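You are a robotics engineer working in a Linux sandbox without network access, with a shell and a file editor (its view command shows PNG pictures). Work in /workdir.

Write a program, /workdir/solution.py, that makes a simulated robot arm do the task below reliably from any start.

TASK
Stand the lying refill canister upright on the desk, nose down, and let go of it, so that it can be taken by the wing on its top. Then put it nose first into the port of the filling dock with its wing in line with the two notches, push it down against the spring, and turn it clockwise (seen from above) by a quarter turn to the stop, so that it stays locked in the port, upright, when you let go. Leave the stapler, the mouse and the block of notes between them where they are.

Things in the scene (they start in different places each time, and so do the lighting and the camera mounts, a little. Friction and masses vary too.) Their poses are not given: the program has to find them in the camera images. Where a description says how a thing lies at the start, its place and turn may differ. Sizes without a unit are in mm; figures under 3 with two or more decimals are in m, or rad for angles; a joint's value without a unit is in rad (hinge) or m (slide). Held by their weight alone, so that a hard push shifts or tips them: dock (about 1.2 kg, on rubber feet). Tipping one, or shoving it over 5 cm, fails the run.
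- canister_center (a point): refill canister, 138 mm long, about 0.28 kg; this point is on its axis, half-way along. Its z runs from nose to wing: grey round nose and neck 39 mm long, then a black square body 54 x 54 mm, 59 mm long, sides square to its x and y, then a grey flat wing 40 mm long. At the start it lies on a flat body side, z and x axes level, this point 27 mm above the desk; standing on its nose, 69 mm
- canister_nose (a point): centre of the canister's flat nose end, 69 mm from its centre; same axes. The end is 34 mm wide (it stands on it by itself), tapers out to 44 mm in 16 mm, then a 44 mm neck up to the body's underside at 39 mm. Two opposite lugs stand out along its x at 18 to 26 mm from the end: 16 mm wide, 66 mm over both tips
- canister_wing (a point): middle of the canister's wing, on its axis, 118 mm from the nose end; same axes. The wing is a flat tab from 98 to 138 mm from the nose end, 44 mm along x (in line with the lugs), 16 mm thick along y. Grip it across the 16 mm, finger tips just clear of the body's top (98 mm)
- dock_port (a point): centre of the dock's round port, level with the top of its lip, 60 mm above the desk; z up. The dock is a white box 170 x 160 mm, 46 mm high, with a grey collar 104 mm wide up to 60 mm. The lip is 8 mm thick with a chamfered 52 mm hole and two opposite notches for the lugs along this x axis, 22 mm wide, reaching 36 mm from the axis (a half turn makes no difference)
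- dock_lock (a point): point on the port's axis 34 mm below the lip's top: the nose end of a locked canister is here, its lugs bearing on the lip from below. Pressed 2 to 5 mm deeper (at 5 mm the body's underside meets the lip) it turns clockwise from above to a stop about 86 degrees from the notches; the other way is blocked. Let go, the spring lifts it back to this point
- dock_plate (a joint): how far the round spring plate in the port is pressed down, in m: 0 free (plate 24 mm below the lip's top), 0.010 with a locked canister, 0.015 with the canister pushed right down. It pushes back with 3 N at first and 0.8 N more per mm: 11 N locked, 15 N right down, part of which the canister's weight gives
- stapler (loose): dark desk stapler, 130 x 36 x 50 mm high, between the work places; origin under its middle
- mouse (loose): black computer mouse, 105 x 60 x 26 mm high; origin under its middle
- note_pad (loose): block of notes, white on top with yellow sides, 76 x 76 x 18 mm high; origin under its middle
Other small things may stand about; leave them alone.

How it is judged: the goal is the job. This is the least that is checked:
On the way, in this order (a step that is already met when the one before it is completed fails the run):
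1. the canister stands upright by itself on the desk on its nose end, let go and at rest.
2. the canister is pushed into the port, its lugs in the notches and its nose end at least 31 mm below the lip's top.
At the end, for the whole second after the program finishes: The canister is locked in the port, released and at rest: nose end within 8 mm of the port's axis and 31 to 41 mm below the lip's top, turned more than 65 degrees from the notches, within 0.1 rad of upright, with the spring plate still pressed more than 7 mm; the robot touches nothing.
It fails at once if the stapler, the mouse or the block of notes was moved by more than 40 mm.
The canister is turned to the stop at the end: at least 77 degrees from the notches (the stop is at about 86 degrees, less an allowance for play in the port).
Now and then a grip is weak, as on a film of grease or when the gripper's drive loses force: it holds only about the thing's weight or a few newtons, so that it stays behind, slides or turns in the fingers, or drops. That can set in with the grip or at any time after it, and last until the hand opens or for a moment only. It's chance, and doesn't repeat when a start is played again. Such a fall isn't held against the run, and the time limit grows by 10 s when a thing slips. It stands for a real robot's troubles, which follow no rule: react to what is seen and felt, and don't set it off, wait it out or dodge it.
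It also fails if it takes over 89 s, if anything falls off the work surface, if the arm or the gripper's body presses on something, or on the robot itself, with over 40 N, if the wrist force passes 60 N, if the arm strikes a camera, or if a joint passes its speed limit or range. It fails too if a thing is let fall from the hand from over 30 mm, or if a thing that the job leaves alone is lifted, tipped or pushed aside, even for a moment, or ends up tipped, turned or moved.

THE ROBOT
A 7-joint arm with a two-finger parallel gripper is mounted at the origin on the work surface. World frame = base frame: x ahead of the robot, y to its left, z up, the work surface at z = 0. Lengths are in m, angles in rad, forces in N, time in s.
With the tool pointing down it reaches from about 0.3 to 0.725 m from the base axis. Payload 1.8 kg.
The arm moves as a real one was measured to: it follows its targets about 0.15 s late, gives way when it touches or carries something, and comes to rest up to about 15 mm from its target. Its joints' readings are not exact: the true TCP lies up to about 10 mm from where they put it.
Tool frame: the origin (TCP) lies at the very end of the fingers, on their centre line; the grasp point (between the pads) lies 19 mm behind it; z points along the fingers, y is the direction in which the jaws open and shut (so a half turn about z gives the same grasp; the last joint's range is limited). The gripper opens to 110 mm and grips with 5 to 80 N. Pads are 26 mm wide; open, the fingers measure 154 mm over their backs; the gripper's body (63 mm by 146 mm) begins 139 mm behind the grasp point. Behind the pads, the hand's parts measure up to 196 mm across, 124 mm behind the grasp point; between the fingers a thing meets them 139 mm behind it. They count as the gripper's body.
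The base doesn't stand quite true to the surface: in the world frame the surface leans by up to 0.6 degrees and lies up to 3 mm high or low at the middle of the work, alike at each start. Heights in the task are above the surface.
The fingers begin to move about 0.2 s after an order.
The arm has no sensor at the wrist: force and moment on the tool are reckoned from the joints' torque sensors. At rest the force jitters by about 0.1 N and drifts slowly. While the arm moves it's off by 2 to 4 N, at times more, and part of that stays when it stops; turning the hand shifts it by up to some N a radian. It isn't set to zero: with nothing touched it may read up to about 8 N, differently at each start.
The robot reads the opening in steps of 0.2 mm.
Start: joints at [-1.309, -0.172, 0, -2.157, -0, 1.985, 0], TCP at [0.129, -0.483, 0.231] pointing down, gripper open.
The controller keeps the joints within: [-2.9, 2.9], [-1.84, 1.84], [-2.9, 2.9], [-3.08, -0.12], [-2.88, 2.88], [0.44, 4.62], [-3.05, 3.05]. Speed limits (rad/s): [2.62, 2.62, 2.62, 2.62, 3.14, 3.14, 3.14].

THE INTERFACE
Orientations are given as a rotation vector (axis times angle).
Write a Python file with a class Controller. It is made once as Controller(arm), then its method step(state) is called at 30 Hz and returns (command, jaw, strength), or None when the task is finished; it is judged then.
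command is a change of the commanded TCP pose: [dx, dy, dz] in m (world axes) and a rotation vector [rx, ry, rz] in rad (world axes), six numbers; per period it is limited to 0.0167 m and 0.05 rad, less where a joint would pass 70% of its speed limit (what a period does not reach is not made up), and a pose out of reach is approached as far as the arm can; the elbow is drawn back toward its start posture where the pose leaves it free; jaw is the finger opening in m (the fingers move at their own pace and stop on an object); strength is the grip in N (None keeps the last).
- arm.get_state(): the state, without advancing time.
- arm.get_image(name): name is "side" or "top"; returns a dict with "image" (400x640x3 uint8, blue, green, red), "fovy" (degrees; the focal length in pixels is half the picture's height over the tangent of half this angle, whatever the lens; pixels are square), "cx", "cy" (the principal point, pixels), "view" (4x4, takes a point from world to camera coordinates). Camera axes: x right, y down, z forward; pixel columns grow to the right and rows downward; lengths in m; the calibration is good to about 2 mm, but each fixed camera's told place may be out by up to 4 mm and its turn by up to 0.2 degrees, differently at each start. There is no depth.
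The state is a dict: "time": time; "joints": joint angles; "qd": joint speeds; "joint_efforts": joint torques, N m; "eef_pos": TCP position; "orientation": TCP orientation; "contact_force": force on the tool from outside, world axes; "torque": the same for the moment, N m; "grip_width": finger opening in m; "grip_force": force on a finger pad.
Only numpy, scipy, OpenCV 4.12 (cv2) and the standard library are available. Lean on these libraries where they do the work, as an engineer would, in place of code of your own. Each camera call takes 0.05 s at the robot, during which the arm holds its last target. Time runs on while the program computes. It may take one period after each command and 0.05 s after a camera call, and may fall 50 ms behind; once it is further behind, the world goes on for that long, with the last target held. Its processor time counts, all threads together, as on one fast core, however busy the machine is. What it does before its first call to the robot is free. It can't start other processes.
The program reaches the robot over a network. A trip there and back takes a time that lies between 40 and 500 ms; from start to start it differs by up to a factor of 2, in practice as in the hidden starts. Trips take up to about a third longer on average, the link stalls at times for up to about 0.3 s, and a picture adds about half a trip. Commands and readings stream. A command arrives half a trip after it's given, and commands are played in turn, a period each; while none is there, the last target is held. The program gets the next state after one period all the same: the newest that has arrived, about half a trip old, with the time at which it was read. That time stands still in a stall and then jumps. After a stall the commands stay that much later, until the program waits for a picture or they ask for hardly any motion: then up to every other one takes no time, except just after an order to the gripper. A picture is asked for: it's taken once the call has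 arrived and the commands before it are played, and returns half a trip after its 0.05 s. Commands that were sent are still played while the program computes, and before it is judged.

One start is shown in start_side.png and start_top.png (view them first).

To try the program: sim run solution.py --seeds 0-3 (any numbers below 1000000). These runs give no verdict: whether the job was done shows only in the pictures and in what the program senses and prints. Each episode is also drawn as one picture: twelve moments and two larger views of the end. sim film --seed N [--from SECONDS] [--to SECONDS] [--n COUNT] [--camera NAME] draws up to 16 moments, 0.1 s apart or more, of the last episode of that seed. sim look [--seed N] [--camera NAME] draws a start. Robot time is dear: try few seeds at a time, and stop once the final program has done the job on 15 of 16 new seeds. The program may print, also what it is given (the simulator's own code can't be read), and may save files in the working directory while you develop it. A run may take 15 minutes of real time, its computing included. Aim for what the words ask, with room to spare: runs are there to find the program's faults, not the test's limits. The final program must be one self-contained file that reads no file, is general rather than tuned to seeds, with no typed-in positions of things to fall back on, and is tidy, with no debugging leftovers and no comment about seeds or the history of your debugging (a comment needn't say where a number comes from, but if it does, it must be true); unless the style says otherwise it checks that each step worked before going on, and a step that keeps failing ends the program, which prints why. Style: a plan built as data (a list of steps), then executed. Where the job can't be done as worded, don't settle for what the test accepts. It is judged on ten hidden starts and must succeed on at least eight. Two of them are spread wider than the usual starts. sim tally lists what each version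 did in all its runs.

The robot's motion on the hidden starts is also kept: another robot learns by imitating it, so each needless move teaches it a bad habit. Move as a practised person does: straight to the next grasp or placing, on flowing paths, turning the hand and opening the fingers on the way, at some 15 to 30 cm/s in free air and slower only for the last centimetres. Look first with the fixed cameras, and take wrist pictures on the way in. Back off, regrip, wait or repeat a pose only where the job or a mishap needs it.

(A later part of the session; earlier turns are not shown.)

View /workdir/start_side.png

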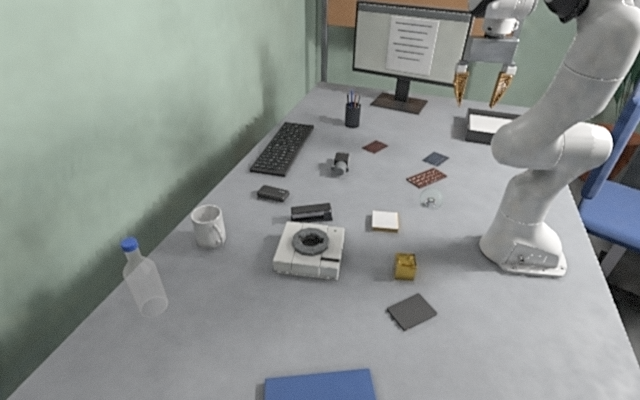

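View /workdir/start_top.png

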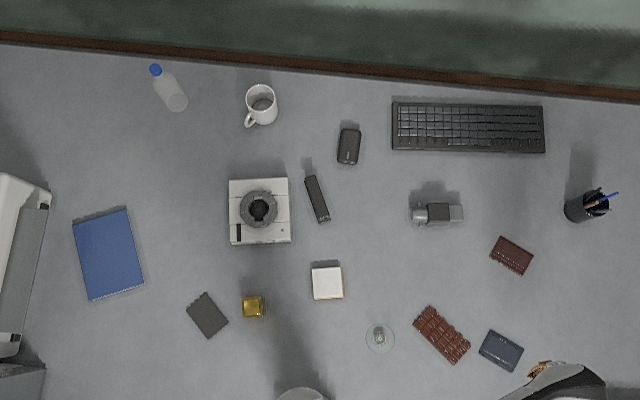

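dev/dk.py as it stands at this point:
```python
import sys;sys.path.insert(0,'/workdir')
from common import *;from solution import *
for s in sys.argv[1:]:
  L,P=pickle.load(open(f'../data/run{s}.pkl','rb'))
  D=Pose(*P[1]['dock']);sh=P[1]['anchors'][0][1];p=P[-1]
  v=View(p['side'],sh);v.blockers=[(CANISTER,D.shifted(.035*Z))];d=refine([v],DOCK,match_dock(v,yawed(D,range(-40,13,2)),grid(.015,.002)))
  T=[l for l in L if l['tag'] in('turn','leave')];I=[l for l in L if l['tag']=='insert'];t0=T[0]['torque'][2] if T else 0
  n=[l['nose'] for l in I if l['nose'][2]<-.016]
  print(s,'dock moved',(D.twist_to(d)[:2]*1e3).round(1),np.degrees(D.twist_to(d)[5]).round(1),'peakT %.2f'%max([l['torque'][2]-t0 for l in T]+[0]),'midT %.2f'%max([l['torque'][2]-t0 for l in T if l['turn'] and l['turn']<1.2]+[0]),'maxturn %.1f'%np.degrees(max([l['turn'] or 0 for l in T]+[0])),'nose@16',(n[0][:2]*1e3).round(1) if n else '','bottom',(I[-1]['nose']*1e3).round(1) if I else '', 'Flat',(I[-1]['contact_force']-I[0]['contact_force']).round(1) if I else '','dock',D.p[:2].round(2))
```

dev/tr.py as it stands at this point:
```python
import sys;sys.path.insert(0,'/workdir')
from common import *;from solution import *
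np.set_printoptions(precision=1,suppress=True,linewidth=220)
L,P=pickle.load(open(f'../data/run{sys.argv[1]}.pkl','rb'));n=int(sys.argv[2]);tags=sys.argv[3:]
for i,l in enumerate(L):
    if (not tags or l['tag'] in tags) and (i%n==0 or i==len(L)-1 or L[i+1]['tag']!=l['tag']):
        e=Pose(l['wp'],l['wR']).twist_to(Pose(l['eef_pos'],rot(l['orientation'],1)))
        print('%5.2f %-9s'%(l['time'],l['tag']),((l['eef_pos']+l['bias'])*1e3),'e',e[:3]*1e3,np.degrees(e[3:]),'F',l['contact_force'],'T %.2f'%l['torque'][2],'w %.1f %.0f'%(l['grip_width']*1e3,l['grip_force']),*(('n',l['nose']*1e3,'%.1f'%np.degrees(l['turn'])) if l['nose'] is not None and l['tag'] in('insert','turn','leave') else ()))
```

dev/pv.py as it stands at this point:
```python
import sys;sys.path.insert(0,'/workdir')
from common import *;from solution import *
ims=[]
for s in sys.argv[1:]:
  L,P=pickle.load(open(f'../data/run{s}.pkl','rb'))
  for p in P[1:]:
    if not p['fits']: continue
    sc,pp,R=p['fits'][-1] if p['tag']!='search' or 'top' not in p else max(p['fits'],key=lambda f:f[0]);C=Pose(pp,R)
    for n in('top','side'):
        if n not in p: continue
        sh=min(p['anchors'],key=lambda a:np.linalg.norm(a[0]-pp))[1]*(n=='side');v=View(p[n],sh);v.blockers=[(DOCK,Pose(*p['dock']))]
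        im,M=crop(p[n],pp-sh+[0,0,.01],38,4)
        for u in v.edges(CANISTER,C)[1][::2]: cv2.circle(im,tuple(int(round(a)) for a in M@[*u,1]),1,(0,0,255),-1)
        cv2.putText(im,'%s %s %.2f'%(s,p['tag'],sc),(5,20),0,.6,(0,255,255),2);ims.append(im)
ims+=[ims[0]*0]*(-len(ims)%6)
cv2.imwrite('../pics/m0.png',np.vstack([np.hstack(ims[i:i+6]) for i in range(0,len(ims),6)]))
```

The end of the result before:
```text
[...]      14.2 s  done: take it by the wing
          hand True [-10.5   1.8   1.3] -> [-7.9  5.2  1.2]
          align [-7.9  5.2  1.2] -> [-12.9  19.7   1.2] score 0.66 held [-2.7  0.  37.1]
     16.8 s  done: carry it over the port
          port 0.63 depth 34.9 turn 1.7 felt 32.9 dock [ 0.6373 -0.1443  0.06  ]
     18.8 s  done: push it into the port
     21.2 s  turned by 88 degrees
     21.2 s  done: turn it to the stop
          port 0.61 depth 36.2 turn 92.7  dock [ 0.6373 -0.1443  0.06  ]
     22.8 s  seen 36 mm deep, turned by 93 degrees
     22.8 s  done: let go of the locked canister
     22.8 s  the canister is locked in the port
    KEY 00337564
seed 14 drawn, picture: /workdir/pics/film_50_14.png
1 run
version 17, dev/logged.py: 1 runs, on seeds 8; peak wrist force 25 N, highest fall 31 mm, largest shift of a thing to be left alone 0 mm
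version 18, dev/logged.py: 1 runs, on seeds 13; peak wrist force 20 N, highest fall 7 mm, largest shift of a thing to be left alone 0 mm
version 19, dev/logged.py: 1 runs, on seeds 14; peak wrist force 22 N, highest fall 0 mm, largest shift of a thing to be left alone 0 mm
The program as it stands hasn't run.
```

```bash
cd /workdir/dev; python3 dk.py 8 13 14; python3 tr.py 14 4 insert turn leave; python3 pv.py 13 14
```

View /workdir/pics/m0.png

```text
8 dock moved [-0.5  0.1] -0.0 peakT 1.19 midT 0.41 maxturn 89.5 nose@16 [-0.7  0.4] bottom [ -0.6   1.3 -25. ] Flat [-3.8 -0.6 23.9] dock [0.54 0.3 ]
13 dock moved [0.3 0.5] -1.7 peakT 2.57 midT 0.87 maxturn 88.4 nose@16 [-0.5  0.6] bottom [  1.3  -0.6 -38.2] Flat [-0.7  1.4 20.7] dock [ 0.61 -0.28]
14 dock moved [0.  0.6] -1.0 peakT 1.40 midT 0.56 maxturn 90.1 nose@16 [-2.6  3.6] bottom [ -0.3   5.  -32.8] Flat [-1.4  1.9 20.9] dock [ 0.64 -0.14]
16.78 insert    [ 641.1 -128.3  185.1] e [ 4.8  0.3 -0.1] [-0.3 -0.2  0.3] F [ 2.5  2.2 -3.3] T -0.33 w 13.9 50 n [ 1.8 14.5 19. ] -0.3
16.92 insert    [ 641.2 -128.4  185.9] e [ 2.1 12.5  5.6] [-0.3 -0.3  0.2] F [ 3.3  1.3 -2.8] T -0.32 w 13.9 50 n [ 2.1 14.4 19.8] -0.2
17.05 insert    [ 640.4 -131.6  185.3] e [ 0.7 11.8 11.6] [-0.2 -0.2 -0. ] F [ 2.9  4.1 -3.2] T -0.41 w 13.9 50 n [ 1.2 11.4 19.1] 0.0
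17.18 insert    [ 638.2 -142.1  181.1] e [-1.4  1.3 14. ] [-0.  -0.  -0.3] F [ 3.6  2.3 -2.4] T -0.47 w 13.9 50 n [-1.4  1.3 15. ] 0.3
17.32 insert    [ 636.3 -147.4  172.7] e [-3.4 -4.  10.7] [ 0.   0.4 -0.5] F [ 1.3  1.4 -4.1] T -0.28 w 13.9 50 n [-4.2 -3.9  6.6] 0.5
17.45 insert    [ 637.5 -143.9  164.7] e [-2.1 -0.6  7.8] [ 0.1  0.5 -0.1] F [ 2.1  2.  -1.4] T -0.24 w 13.9 50 n [-3.1 -0.4 -1.4] 0.1
17.58 insert    [ 638.7 -141.5  159.8] e [-1.   1.9  9.1] [0.1 0.5 0.2] F [ 3.1  2.1 -2.8] T -0.32 w 13.9 50 n [-1.8  2.  -6.3] -0.2
17.72 insert    [ 638.8 -141.6  155.7] e [-0.9  1.8 11.4] [0.1 0.3 0.2] F [ 1.7  3.2 -2. ] T -0.29 w 13.9 50 n [ -1.5   1.9 -10.4] -0.2
17.85 insert    [ 637.8 -140.6  150.2] e [-1.9  2.8 11.9] [0.3 0.4 0.2] F [ 1.2  2.9 -2.4] T -0.25 w 13.9 50 n [ -2.6   3.3 -15.9] -0.2
17.98 insert    [ 638.  -140.1  146.3] e [-1.6  3.3 14.5] [0.4 0.2 0.1] F [-0.1  3.2  3.5] T -0.21 w 13.9 50 n [ -2.    3.9 -19.8] -0.1
18.12 insert    [ 638.1 -140.   144.1] e [-1.6  3.4 19.1] [0.4 0.1 0.1] F [1.9 2.4 4.3] T -0.35 w 13.9 50 n [ -1.9   4.1 -22. ] -0.1
18.25 insert    [ 638.2 -139.7  140.3] e [-1.5  3.7 21.6] [ 0.4 -0.  -0. ] F [1.2 3.5 7.9] T -0.38 w 13.9 50 n [ -1.5   4.4 -25.8] 0.0
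18.38 insert    [ 638.4 -139.2  136.8] e [-1.3  4.1 23.1] [ 0.3 -0.2 -0.1] F [1.4 3.6 9.4] T -0.40 w 13.9 50 n [ -0.9   4.7 -29.4] 0.1
18.52 insert    [ 638.5 -138.9  133.6] e [-1.2  4.4 23.6] [ 0.2 -0.3 -0.1] F [ 0.7  4.2 15.5] T -0.42 w 13.9 50 n [ -0.6   4.9 -32.5] 0.1
18.62 insert    [ 638.7 -138.7  133.4] e [-0.9  4.6 23.9] [ 0.2 -0.3 -0.1] F [ 0.4  4.  18.2] T -0.46 w 13.9 50 n [ -0.3   5.  -32.8] 0.1
18.65 turn      [ 638.7 -138.7  133.3] e [-0.9  4.7 23.8] [ 0.2 -0.3  0.1] F [ 0.2  3.8 19. ] T -0.43 w 13.9 50 n [ -0.3   5.1 -39. ] 0.1
18.92 turn      [ 638.8 -138.6  133.2] e [-0.7  4.9 23.3] [ 0.1 -0.3  2.6] F [-0.1  4.  21. ] T -0.43 w 13.9 50 n [ -0.3   5.1 -39. ] 0.1
19.05 turn      [ 639.  -138.6  133.3] e [-0.2  5.1 22.9] [ 0.1 -0.4  5.4] F [ 0.4  4.1 18.5] T -0.35 w 13.9 50 n [  0.    5.1 -39. ] 0.8
19.18 turn      [ 639.9 -138.8  133.3] e [ 1.   5.1 22.7] [ 0.1 -0.5  7.8] F [ 1.   4.5 17. ] T -0.31 w 13.9 50 n [  1.1   4.9 -38.9] 2.9
19.32 turn      [ 640.4 -138.6  133.3] e [ 2.   5.5 22.5] [ 0.1 -0.6 10.7] F [ 1.1  5.6 17.6] T -0.31 w 13.9 50 n [  1.7   5.3 -38.9] 6.1
19.45 turn      [ 640.4 -138.6  133.3] e [ 2.7  5.7 22.2] [ 0.  -0.6 14. ] F [ 0.1  4.8 18. ] T -0.19 w 13.9 50 n [  1.7   5.4 -39. ] 10.3
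19.58 turn      [ 640.4 -138.8  133.3] e [ 3.3  5.6 22. ] [ 0.1 -0.6 15.8] F [-0.7  5.2 17.4] T -0.14 w 13.9 50 n [  1.7   5.5 -38.9] 16.1
19.72 turn      [ 640.3 -139.4  133.3] e [ 3.9  5.  21.7] [ 0.  -0.6 16.4] F [ 0.8  3.9 16.5] T -0.20 w 13.9 50 n [  1.6   5.2 -38.9] 23.2
19.85 turn      [ 640.2 -140.2  133.2] e [ 4.5  4.1 21.5] [-0.1 -0.6 16.6] F [-0.4  4.6 16. ] T -0.06 w 13.9 50 n [  1.6   4.5 -39. ] 30.7
19.98 turn      [ 640.  -140.5  133.2] e [ 4.8  3.7 21.3] [-0.3 -0.5 16.7] F [-0.7  5.3 17.7] T -0.01 w 13.9 50 n [  1.2   4.1 -39. ] 38.1
20.12 turn      [ 639.9 -140.8  133.1] e [ 5.4  3.2 21. ] [-0.5 -0.5 16.8] F [ 0.8  5.9 17.1] T -0.07 w 13.9 50 n [  1.3   3.8 -39.1] 45.7
20.25 turn      [ 640.4 -140.2  133.1] e [ 6.5  3.5 20.7] [-0.7 -0.5 17. ] F [ 0.3  7.4 17.6] T 0.12 w 13.9 50 n [  2.    4.3 -39.1] 53.1
20.38 turn      [ 639.8 -140.6  133.1] e [ 6.3  2.7 20.4] [-0.8 -0.4 16.5] F [-0.3  5.1 17.9] T 0.00 w 13.9 50 n [  1.5   3.9 -39.2] 60.8
20.52 turn      [ 639.2 -141.1  133.1] e [ 6.1  1.9 20.2] [-0.8 -0.4 13.8] F [-0.   5.7 16.6] T 0.03 w 13.9 50 n [  1.2   3.6 -39.2] 68.5
20.65 turn      [ 639.1 -141.2  133.1] e [ 6.2  1.5 20. ] [-0.9 -0.4 10.2] F [ 0.8  6.6 16.6] T 0.09 w 13.9 50 n [  1.3   3.5 -39.2] 75.3
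20.78 turn      [ 638.6 -141.1  133.1] e [ 5.9  1.6 19.9] [-0.9 -0.5  7.3] F [-1.6  5.5 16.4] T 0.28 w 13.9 50 n [  1.    3.8 -39.2] 80.3
20.92 turn      [ 637.6 -142.3  133.1] e [ 5.   0.2 19.7] [-0.9 -0.4  5.8] F [-0.9  4.5 18.1] T 0.23 w 13.9 50 n [  0.1   2.5 -39.1] 83.7
21.05 turn      [ 636.7 -142.7  133.1] e [ 4.1 -0.3 19.4] [-0.9 -0.4  5.3] F [-0.9  3.2 18.5] T 0.21 w 13.9 50 n [ -0.8   2.3 -39.1] 86.1
21.18 turn      [ 636.3 -142.8  133.2] e [ 3.8 -0.6 19.1] [-0.9 -0.4  5.4] F [-0.5  2.9 17.3] T 0.53 w 13.9 50 n [ -1.2   2.1 -39.1] 87.9
21.32 leave     [ 636.2 -142.8  133.1] e [ 3.8 -0.6  7.5] [-0.9 -0.4  1.5] F [-0.1  3.7 16.7] T 0.88 w 14.0 51 n [ -1.2   2.2 -39.1] 89.4
21.45 leave     [ 636.3 -142.9  133.4] e [ 3.8 -0.7 -3.8] [-0.9 -0.5 -1.8] F [ 1.2  3.4 10.7] T 0.92 w 14.2 51 n [ -1.    2.1 -38.9] 90.1
21.58 leave     [ 636.7 -143.2  135. ] e [ 4.2 -0.9 -2.2] [-1.1 -0.5 -1.5] F [1.4 3.9 3.8] T 0.55 w 14.0 50
21.72 leave     [ 636.7 -143.   138.6] e [ 4.3 -0.8  1.5] [-1.3 -0.7 -1. ] F [2.3 3.5 4.2] T 0.27 w 13.9 50
21.85 leave     [ 636.  -144.1  137.8] e [ 0.  0. -0.] [ 0. -0. -0.] F [ 3.8  1.6 -0.4] T -0.10 w 38.5 0
21.98 leave     [ 635.3 -145.   137.1] e [-0.7 -1.  -3.5] [0.  0.1 0. ] F [ 3.7  2.2 -0.5] T -0.05 w 45.6 0
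22.12 leave     [ 635.3 -144.6  136.8] e [ -0.7  -0.5 -17.1] [0.1 0.1 0.1] F [ 3.1  2.1 -0.8] T -0.04 w 45.9 0
22.25 leave     [ 634.5 -143.6  139.1] e [ -1.5   0.4 -38.3] [0.1 0.3 0.3] F [ 2.6  1.4 -2.9] T -0.08 w 46.1 0
22.38 leave     [ 634.1 -143.   156. ] e [ -1.9   1.  -42. ] [0.2 0.6 0.4] F [ 2.3  2.3 -2. ] T 0.04 w 46.1 0
22.52 leave     [ 634.5 -143.1  184.3] e [ -1.5   0.9 -22.5] [0.2 0.4 0.6] F [ 2.2  2.3 -0.9] T 0.08 w 46.1 0
22.65 leave     [ 632.9 -142.7  207.9] e [-3.1  1.4  0.2] [0.3 0.2 0.6] F [3.1 1.7 1.5] T -0.09 w 46.1 0
```

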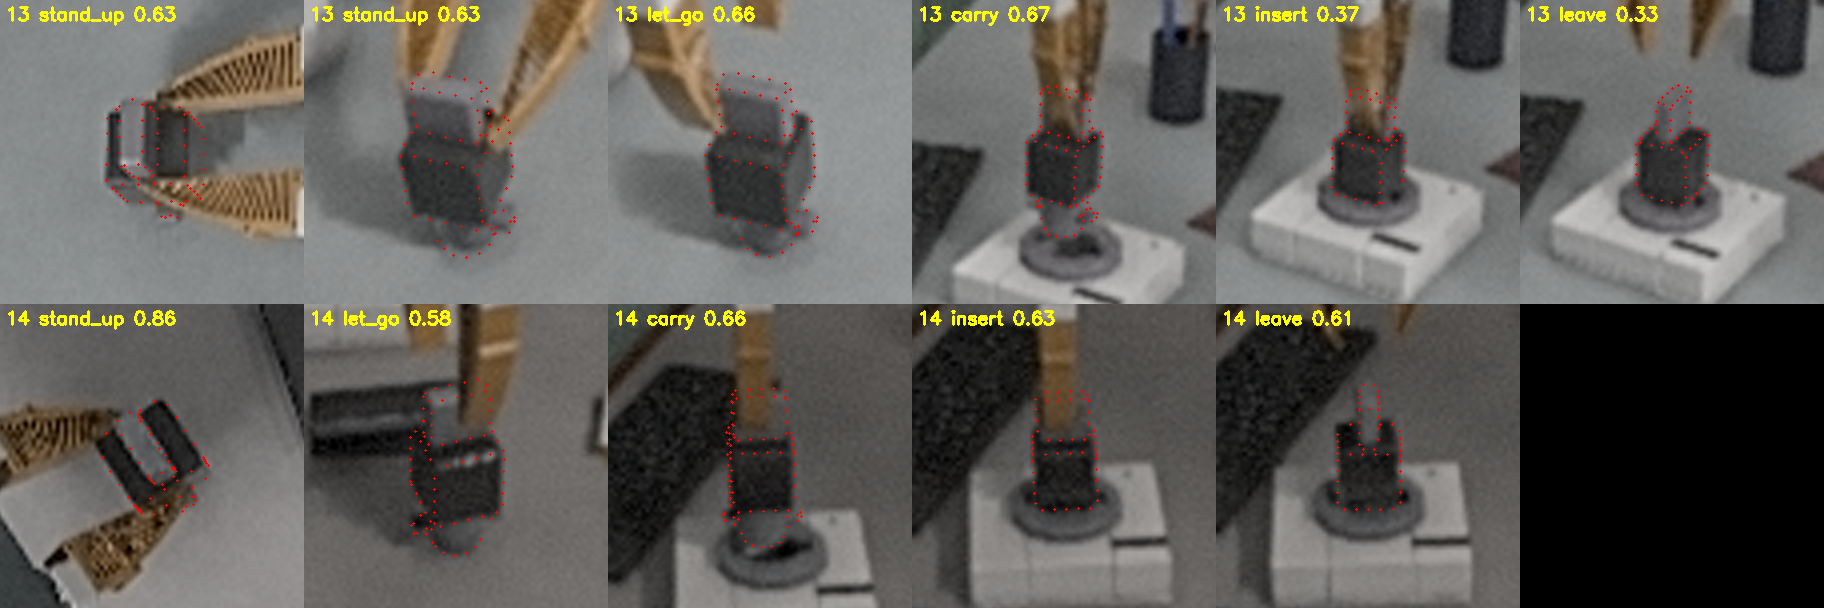

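```bash
cd /workdir/dev; python3 tr.py 13 2 turn leave | cut -c1-170 | sed -n '14,62p'; python3 tr.py 14 2 stand_up | tail -22
```

```text
20.97 turn      [ 606.  -284.9  126.9] e [ 1.4 -3.2 21.4] [-0.5 -0.7 16.3] F [-0.9  6.1 17.1] T -0.67 w 13.9 50 n [  3.6  -3.1 -39. ] 21.3
21.03 turn      [ 606.2 -285.   126.9] e [ 1.3 -3.5 21.4] [-0.6 -0.7 16.5] F [-2.3  6.6 17.9] T -0.55 w 13.9 50 n [  3.7  -3.4 -39. ] 25.0
21.10 turn      [ 606.2 -285.   126.9] e [ 1.1 -3.6 21.3] [-0.7 -0.6 16.6] F [-0.9  6.8 18.5] T -0.67 w 13.9 50 n [  3.5  -3.7 -39. ] 28.7
21.17 turn      [ 606.2 -285.   127. ] e [ 0.9 -3.7 21.3] [-0.8 -0.6 16.7] F [-2.7  7.2 18.7] T -0.47 w 13.9 50 n [  3.3  -4.1 -39. ] 32.4
21.23 turn      [ 606.2 -285.   127. ] e [ 0.7 -3.8 21.3] [-0.9 -0.5 16.7] F [-2.5  8.1 18.3] T -0.49 w 13.9 50 n [  3.   -4.4 -39. ] 36.2
21.30 turn      [ 606.2 -284.9  127. ] e [ 0.6 -3.8 21.2] [-1.  -0.4 16.8] F [-1.5  9.  19.8] T -0.61 w 13.9 50 n [  2.9  -4.7 -38.9] 40.0
21.37 turn      [ 606.3 -284.8  127. ] e [ 0.4 -3.7 21.2] [-1.  -0.4 16.9] F [-2.6  9.7 18.9] T -0.49 w 13.9 50 n [  2.7  -4.7 -38.9] 43.7
21.43 turn      [ 606.4 -284.6  127. ] e [ 0.3 -3.6 21.1] [-1.1 -0.4 16.9] F [-2.9  8.4 19.9] T -0.26 w 13.9 50 n [  2.7  -4.7 -38.9] 47.5
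21.50 turn      [ 606.5 -284.5  127.1] e [ 0.2 -3.5 21. ] [-1.1 -0.4 16.9] F [-1.5  7.5 19.3] T -0.32 w 13.9 50 n [  2.6  -4.7 -38.8] 51.3
21.51 turn      [ 606.5 -284.4  127.1] e [-0.  -3.5 20.9] [-1.1 -0.3 19.7] F [-1.9  8.5 19.1] T -0.31 w 13.9 50 n [  2.6  -4.7 -38.8] 51.8
21.51 turn      [ 606.5 -284.4  127.1] e [-0.1 -3.5 20.8] [-1.1 -0.3 20.6] F [-1.9  8.5 19.1] T -0.31 w 13.9 50 n [  2.6  -4.7 -38.8] 51.8
21.51 turn      [ 606.5 -284.4  127.1] e [-0.1 -3.5 20.7] [-1.1 -0.3 20.6] F [-1.9  8.5 19.1] T -0.31 w 13.9 50 n [  2.6  -4.7 -38.8] 51.8
21.51 turn      [ 606.5 -284.4  127.1] e [-0.1 -3.5 20.7] [-1.1 -0.3 20.6] F [-1.9  8.5 19.1] T -0.31 w 13.9 50 n [  2.6  -4.7 -38.8] 51.8
21.83 turn      [ 606.7 -284.2  127.1] e [ 0.1 -3.2 20.6] [-1.1 -0.4  8.6] F [-1.5  8.7 19. ] T -0.13 w 13.9 50 n [  2.2  -4.7 -38.8] 64.5
21.90 turn      [ 606.7 -284.2  127.1] e [-0.  -3.2 20.5] [-1.1 -0.4  9.7] F [-1.6  8.5 19.1] T -0.10 w 13.9 50 n [  2.2  -4.7 -38.8] 65.0
21.97 turn      [ 606.7 -284.3  127.1] e [-0.2 -3.3 20.4] [-1.  -0.4 10.8] F [-1.7  9.  19.2] T -0.04 w 13.9 50 n [  2.2  -4.7 -38.8] 66.4
22.03 turn      [ 606.7 -284.2  127. ] e [-0.3 -3.2 20.3] [-1.  -0.5 11.6] F [-1.2  8.6 18.5] T -0.05 w 13.9 50 n [  2.1  -4.5 -38.9] 68.5
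22.10 turn      [ 606.8 -284.   127.1] e [-0.3 -2.9 20.2] [-1.  -0.4 12.3] F [-1.3  8.6 19.1] T -0.07 w 13.9 50 n [  2.2  -4.3 -38.8] 69.9
22.17 turn      [ 606.9 -283.9  127. ] e [-0.4 -2.9 20.1] [-1.  -0.4 13.4] F [ 0.3  8.8 19. ] T -0.19 w 13.9 50 n [  2.2  -4.3 -38.9] 70.7
22.23 turn      [ 606.9 -284.   127.1] e [-0.5 -2.9 20.1] [-1.  -0.4 14.3] F [ 0.3  9.  19. ] T -0.18 w 13.9 50 n [  2.2  -4.3 -38.8] 71.2
22.30 turn      [ 606.8 -283.9  127. ] e [-0.6 -2.9 19.9] [-1.  -0.4 14.9] F [-0.3  9.5 18.9] T -0.07 w 13.9 50 n [  2.1  -4.3 -38.9] 71.9
22.37 turn      [ 606.9 -283.9  127. ] e [-0.6 -2.8 19.9] [-1.  -0.4 14.7] F [ 0.2  9.6 19.5] T -0.09 w 13.9 50 n [  2.1  -4.3 -38.9] 73.1
22.43 turn      [ 606.9 -283.9  127. ] e [-0.7 -2.7 19.7] [-1.  -0.4 13.8] F [-0.1 10.2 19.6] T -0.02 w 13.9 50 n [  2.   -4.2 -38.9] 74.9
22.50 turn      [ 607.  -283.7  127.1] e [-0.6 -2.5 19.7] [-1.  -0.4 12.5] F [-2.1  8.9 19.2] T 0.29 w 13.9 50 n [  2.   -4.  -38.9] 77.1
22.57 turn      [ 607.  -283.6  127.1] e [-0.6 -2.5 19.6] [-1.  -0.5 11.3] F [-2.4  9.8 17.5] T 0.39 w 13.9 50 n [  2.   -4.  -38.8] 79.3
22.63 turn      [ 607.1 -283.6  127.1] e [-0.7 -2.5 19.7] [-1.  -0.5 10.2] F [-2.6  9.  16.1] T 0.46 w 13.9 50 n [  1.9  -4.  -38.8] 81.3
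22.70 turn      [ 607.1 -283.6  127.1] e [-0.6 -2.5 19.8] [-1.  -0.5  9.5] F [ 0.2  9.2 15. ] T 0.31 w 13.9 50 n [  1.9  -4.  -38.8] 83.1
22.77 turn      [ 607.5 -283.8  127.1] e [-0.3 -2.6 19.9] [-1.  -0.5  9. ] F [ 1.2  9.1 16.6] T 0.25 w 13.9 50 n [  2.2  -4.2 -38.8] 84.4
22.83 turn      [ 608.  -284.   127.1] e [ 0.1 -2.8 19.9] [-1.1 -0.5  8.8] F [ 1.2 10.2 17.1] T 0.29 w 13.9 50 n [  2.7  -4.5 -38.8] 85.6
22.87 turn      [ 608.2 -284.1  127.1] e [ 0.3 -2.9 19.9] [-1.1 -0.5  8.8] F [ 0.8 10.6 17.5] T 0.43 w 13.9 50 n [  2.9  -4.6 -38.8] 86.1
22.90 leave     [ 608.3 -284.2  127.1] e [ 0.4 -3.  19. ] [-1.1 -0.5  8. ] F [ 0.2 10.7 18.2] T 0.59 w 13.9 50 n [  3.   -4.6 -38.8] 86.6
22.97 leave     [ 608.3 -284.2  127.1] e [ 0.4 -3.  12.5] [-1.  -0.6  5. ] F [-0.4  9.8 16.6] T 0.85 w 14.0 50 n [  3.   -4.6 -38.8] 87.4
23.03 leave     [ 608.3 -284.2  127.1] e [ 0.4 -3.   3.4] [-1.  -0.6  1.1] F [-0.2  9.9 16.7] T 0.99 w 14.0 50 n [  3.   -4.6 -38.8] 88.0
23.07 leave     [ 608.4 -284.2  127.1] e [ 0.5 -3.  -3.1] [-1.  -0.6 -1.5] F [-0.3  9.8 16. ] T 1.12 w 14.2 51 n [  3.   -4.6 -38.8] 88.4
23.07 leave     [ 608.4 -284.2  127.1] e [ 0.5 -3.  -4. ] [-1.  -0.6 -1.8] F [-0.3  9.8 16. ] T 1.12 w 14.2 51
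23.07 leave     [ 608.4 -284.2  127.1] e [ 0.5 -3.  -4. ] [-1.  -0.6 -1.8] F [-0.3  9.8 16. ] T 1.12 w 14.2 51
23.30 leave     [ 608.5 -284.1  127. ] e [ 0.6 -2.9 -4. ] [-1.  -0.7 -4.1] F [-0.9  9.3 15.5] T 1.64 w 14.5 52
23.37 leave     [ 608.7 -284.1  127.3] e [ 0.8 -2.9 -3.8] [-1.  -0.7 -4.2] F [-1.7  8.8 13.1] T 1.64 w 14.5 52
23.43 leave     [ 609.2 -284.   127.6] e [ 1.3 -2.8 -3.4] [-1.1 -0.7 -4.1] F [-1.3  8.9  6.9] T 1.11 w 14.3 51
23.50 leave     [ 609.9 -283.8  128.2] e [ 2.  -2.6 -2.9] [-1.2 -0.7 -3.3] F [-3.7 10.4  7. ] T 1.01 w 14.2 50
23.57 leave     [ 610.3 -283.6  130. ] e [ 2.4 -2.3 -1.1] [-1.2 -0.6 -2.3] F [-3.1  9.2  7.5] T 0.60 w 14.0 50
23.63 leave     [ 610.3 -283.6  132.1] e [ 2.4 -2.4  1.1] [-1.1 -0.5 -1.8] F [-2.1  6.5 -0.4] T 0.54 w 14.0 50
23.70 leave     [ 609.9 -284.1  132.2] e [ 2.  -2.8  1.1] [-1.1 -0.5 -1.6] F [-0.4  6.9  2.2] T 0.36 w 17.1 0
23.71 leave     [ 609.9 -284.1  132.2] e [ 2.  -2.9  1.1] [-1.1 -0.5 -1.6] F [-0.4  7.2  1.8] T 0.35 w 18.9 0
23.71 leave     [ 609.9 -284.1  132.2] e [ 2.  -2.9  1.1] [-1.1 -0.5 -1.6] F [-0.4  7.2  1.8] T 0.35 w 18.9 0
23.90 leave     [ 609.6 -283.3  130. ] e [ 0.  0. -0.] [-0. -0.  0.] F [-1.6  7.3  2.3] T 0.45 w 45.3 0
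23.97 leave     [ 609.6 -282.9  129.6] e [ 0.   0.4 -1. ] [0.  0.  0.1] F [-2.1  7.6  1.7] T 0.56 w 45.9 0
24.03 leave     [ 609.7 -282.7  129.5] e [ 0.1  0.5 -3.3] [0.  0.  0.1] F [-2.1  7.5  1.7] T 0.54 w 45.9 0
24.10 leave     [ 609.6 -282.7  129.4] e [ 0.   0.5 -8.4] [0.  0.  0.2] F [-2.3  7.5  1.3] T 0.56 w 46.1 0
 7.92 stand_up  [477.5 150.2  83.1] e [-12.3   6.7   1.2] [11.3  8.9  0.4] F [ 2.9  2.5 -1.6] T -0.13 w 51.9 50
 7.99 stand_up  [477.3 149.   81.6] e [-12.7   5.9   0.8] [10.3  8.3  0.4] F [ 3.4  2.6 -3.6] T -0.25 w 51.9 50
 8.06 stand_up  [477.8 147.7  80.6] e [-12.4   4.7   1.5] [8.7 7.1 0.4] F [ 2.4  1.9 -3.2] T -0.20 w 51.9 50
 8.12 stand_up  [478.7 146.5  79.9] e [-11.5   3.8   3. ] [6.5 5.5 0.3] F [ 1.4  3.1 -1.2] T -0.06 w 51.9 50
 8.19 stand_up  [480.  146.   79.2] e [-10.3   3.2   4.8] [4.3 3.7 0.3] F [ 3.3  3.9 -3.4] T -0.23 w 51.9 50
 8.26 stand_up  [481.6 145.7  77.9] e [-8.7  3.   6.1] [2.4 2.3 0.2] F [ 0.2  1.8 -4.5] T -0.10 w 51.9 50
 8.32 stand_up  [483.9 145.3  75.9] e [-6.4  2.5  6.9] [1.2 1.3 0.2] F [-0.8  3.7 -1.8] T 0.14 w 51.9 50
 8.39 stand_up  [486.6 144.2  73.6] e [-3.7  1.5  7.2] [0.5 0.7 0.1] F [ 0.2  1.7 -1.8] T -0.04 w 51.9 50
 8.46 stand_up  [489.5 143.1  71.1] e [-0.8  0.3  7.4] [0.3 0.5 0. ] F [ 1.1  3.3 -3. ] T 0.12 w 51.9 50
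 8.53 stand_up  [491.7 141.2  69.5] e [ 1.4 -1.6  8.4] [ 0.1  0.4 -0.1] F [ 2.5  1.9 -2.2] T -0.06 w 51.9 50
 8.59 stand_up  [493.2 139.8  68. ] e [ 2.9 -2.9  9.6] [ 0.   0.3 -0.1] F [ 2.9  2.  -2.6] T -0.10 w 51.9 50
 8.66 stand_up  [493.9 139.6  66.3] e [ 3.6 -3.2 10.6] [ 0.   0.2 -0.1] F [ 2.1  1.6 -1.5] T -0.03 w 51.9 50
 8.72 stand_up  [493.8 139.9  64.3] e [ 3.5 -2.9 11.2] [ 0.   0.2 -0.1] F [ 2.5  2.2 -1.5] T -0.08 w 51.9 50
 8.79 stand_up  [493.3 140.6  62. ] e [ 3.1 -2.2 11.6] [-0.   0.1 -0. ] F [ 1.9  1.9 -2.7] T -0.05 w 51.9 50
 8.86 stand_up  [492.7 141.3  59.3] e [ 2.4 -1.5 11.6] [-0.  0. -0.] F [ 1.4  2.5 -2.5] T -0.01 w 51.9 50
 8.93 stand_up  [492.1 141.8  56.5] e [ 1.8 -0.9 11.5] [-0.  0.  0.] F [ 1.7  2.6 -3.7] T -0.04 w 51.9 50
 8.99 stand_up  [491.5 142.1  53.7] e [ 1.2 -0.6 11.3] [-0. -0.  0.] F [ 2.2  2.2 -3.6] T -0.09 w 51.9 50
 9.06 stand_up  [491.1 142.1  50.9] e [ 0.8 -0.6 11.1] [-0.1 -0.   0. ] F [-1.5  4.7  8.8] T -0.60 w 51.9 50
 9.12 stand_up  [492.5 142.1  51. ] e [ 2.2 -0.7 13.9] [-0.2 -0.3  0.1] F [2.2 1.6 1.3] T -0.27 w 51.9 50
 9.19 stand_up  [493.  141.9  50.9] e [ 0.7 -0.2  3.4] [-0.1 -0.1  0. ] F [2.  1.8 3.1] T -0.37 w 51.9 50
 9.26 stand_up  [493.5 141.9  50.8] e [ 0.2  0.  -0. ] [-0.1 -0.1  0. ] F [1.3 1.5 5.5] T -0.46 w 51.9 50
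 9.32 stand_up  [493.8 141.9  50.9] e [0.6 0.  0. ] [-0.2 -0.2  0.1] F [0.6 1.5 5.8] T -0.31 w 51.9 50
```

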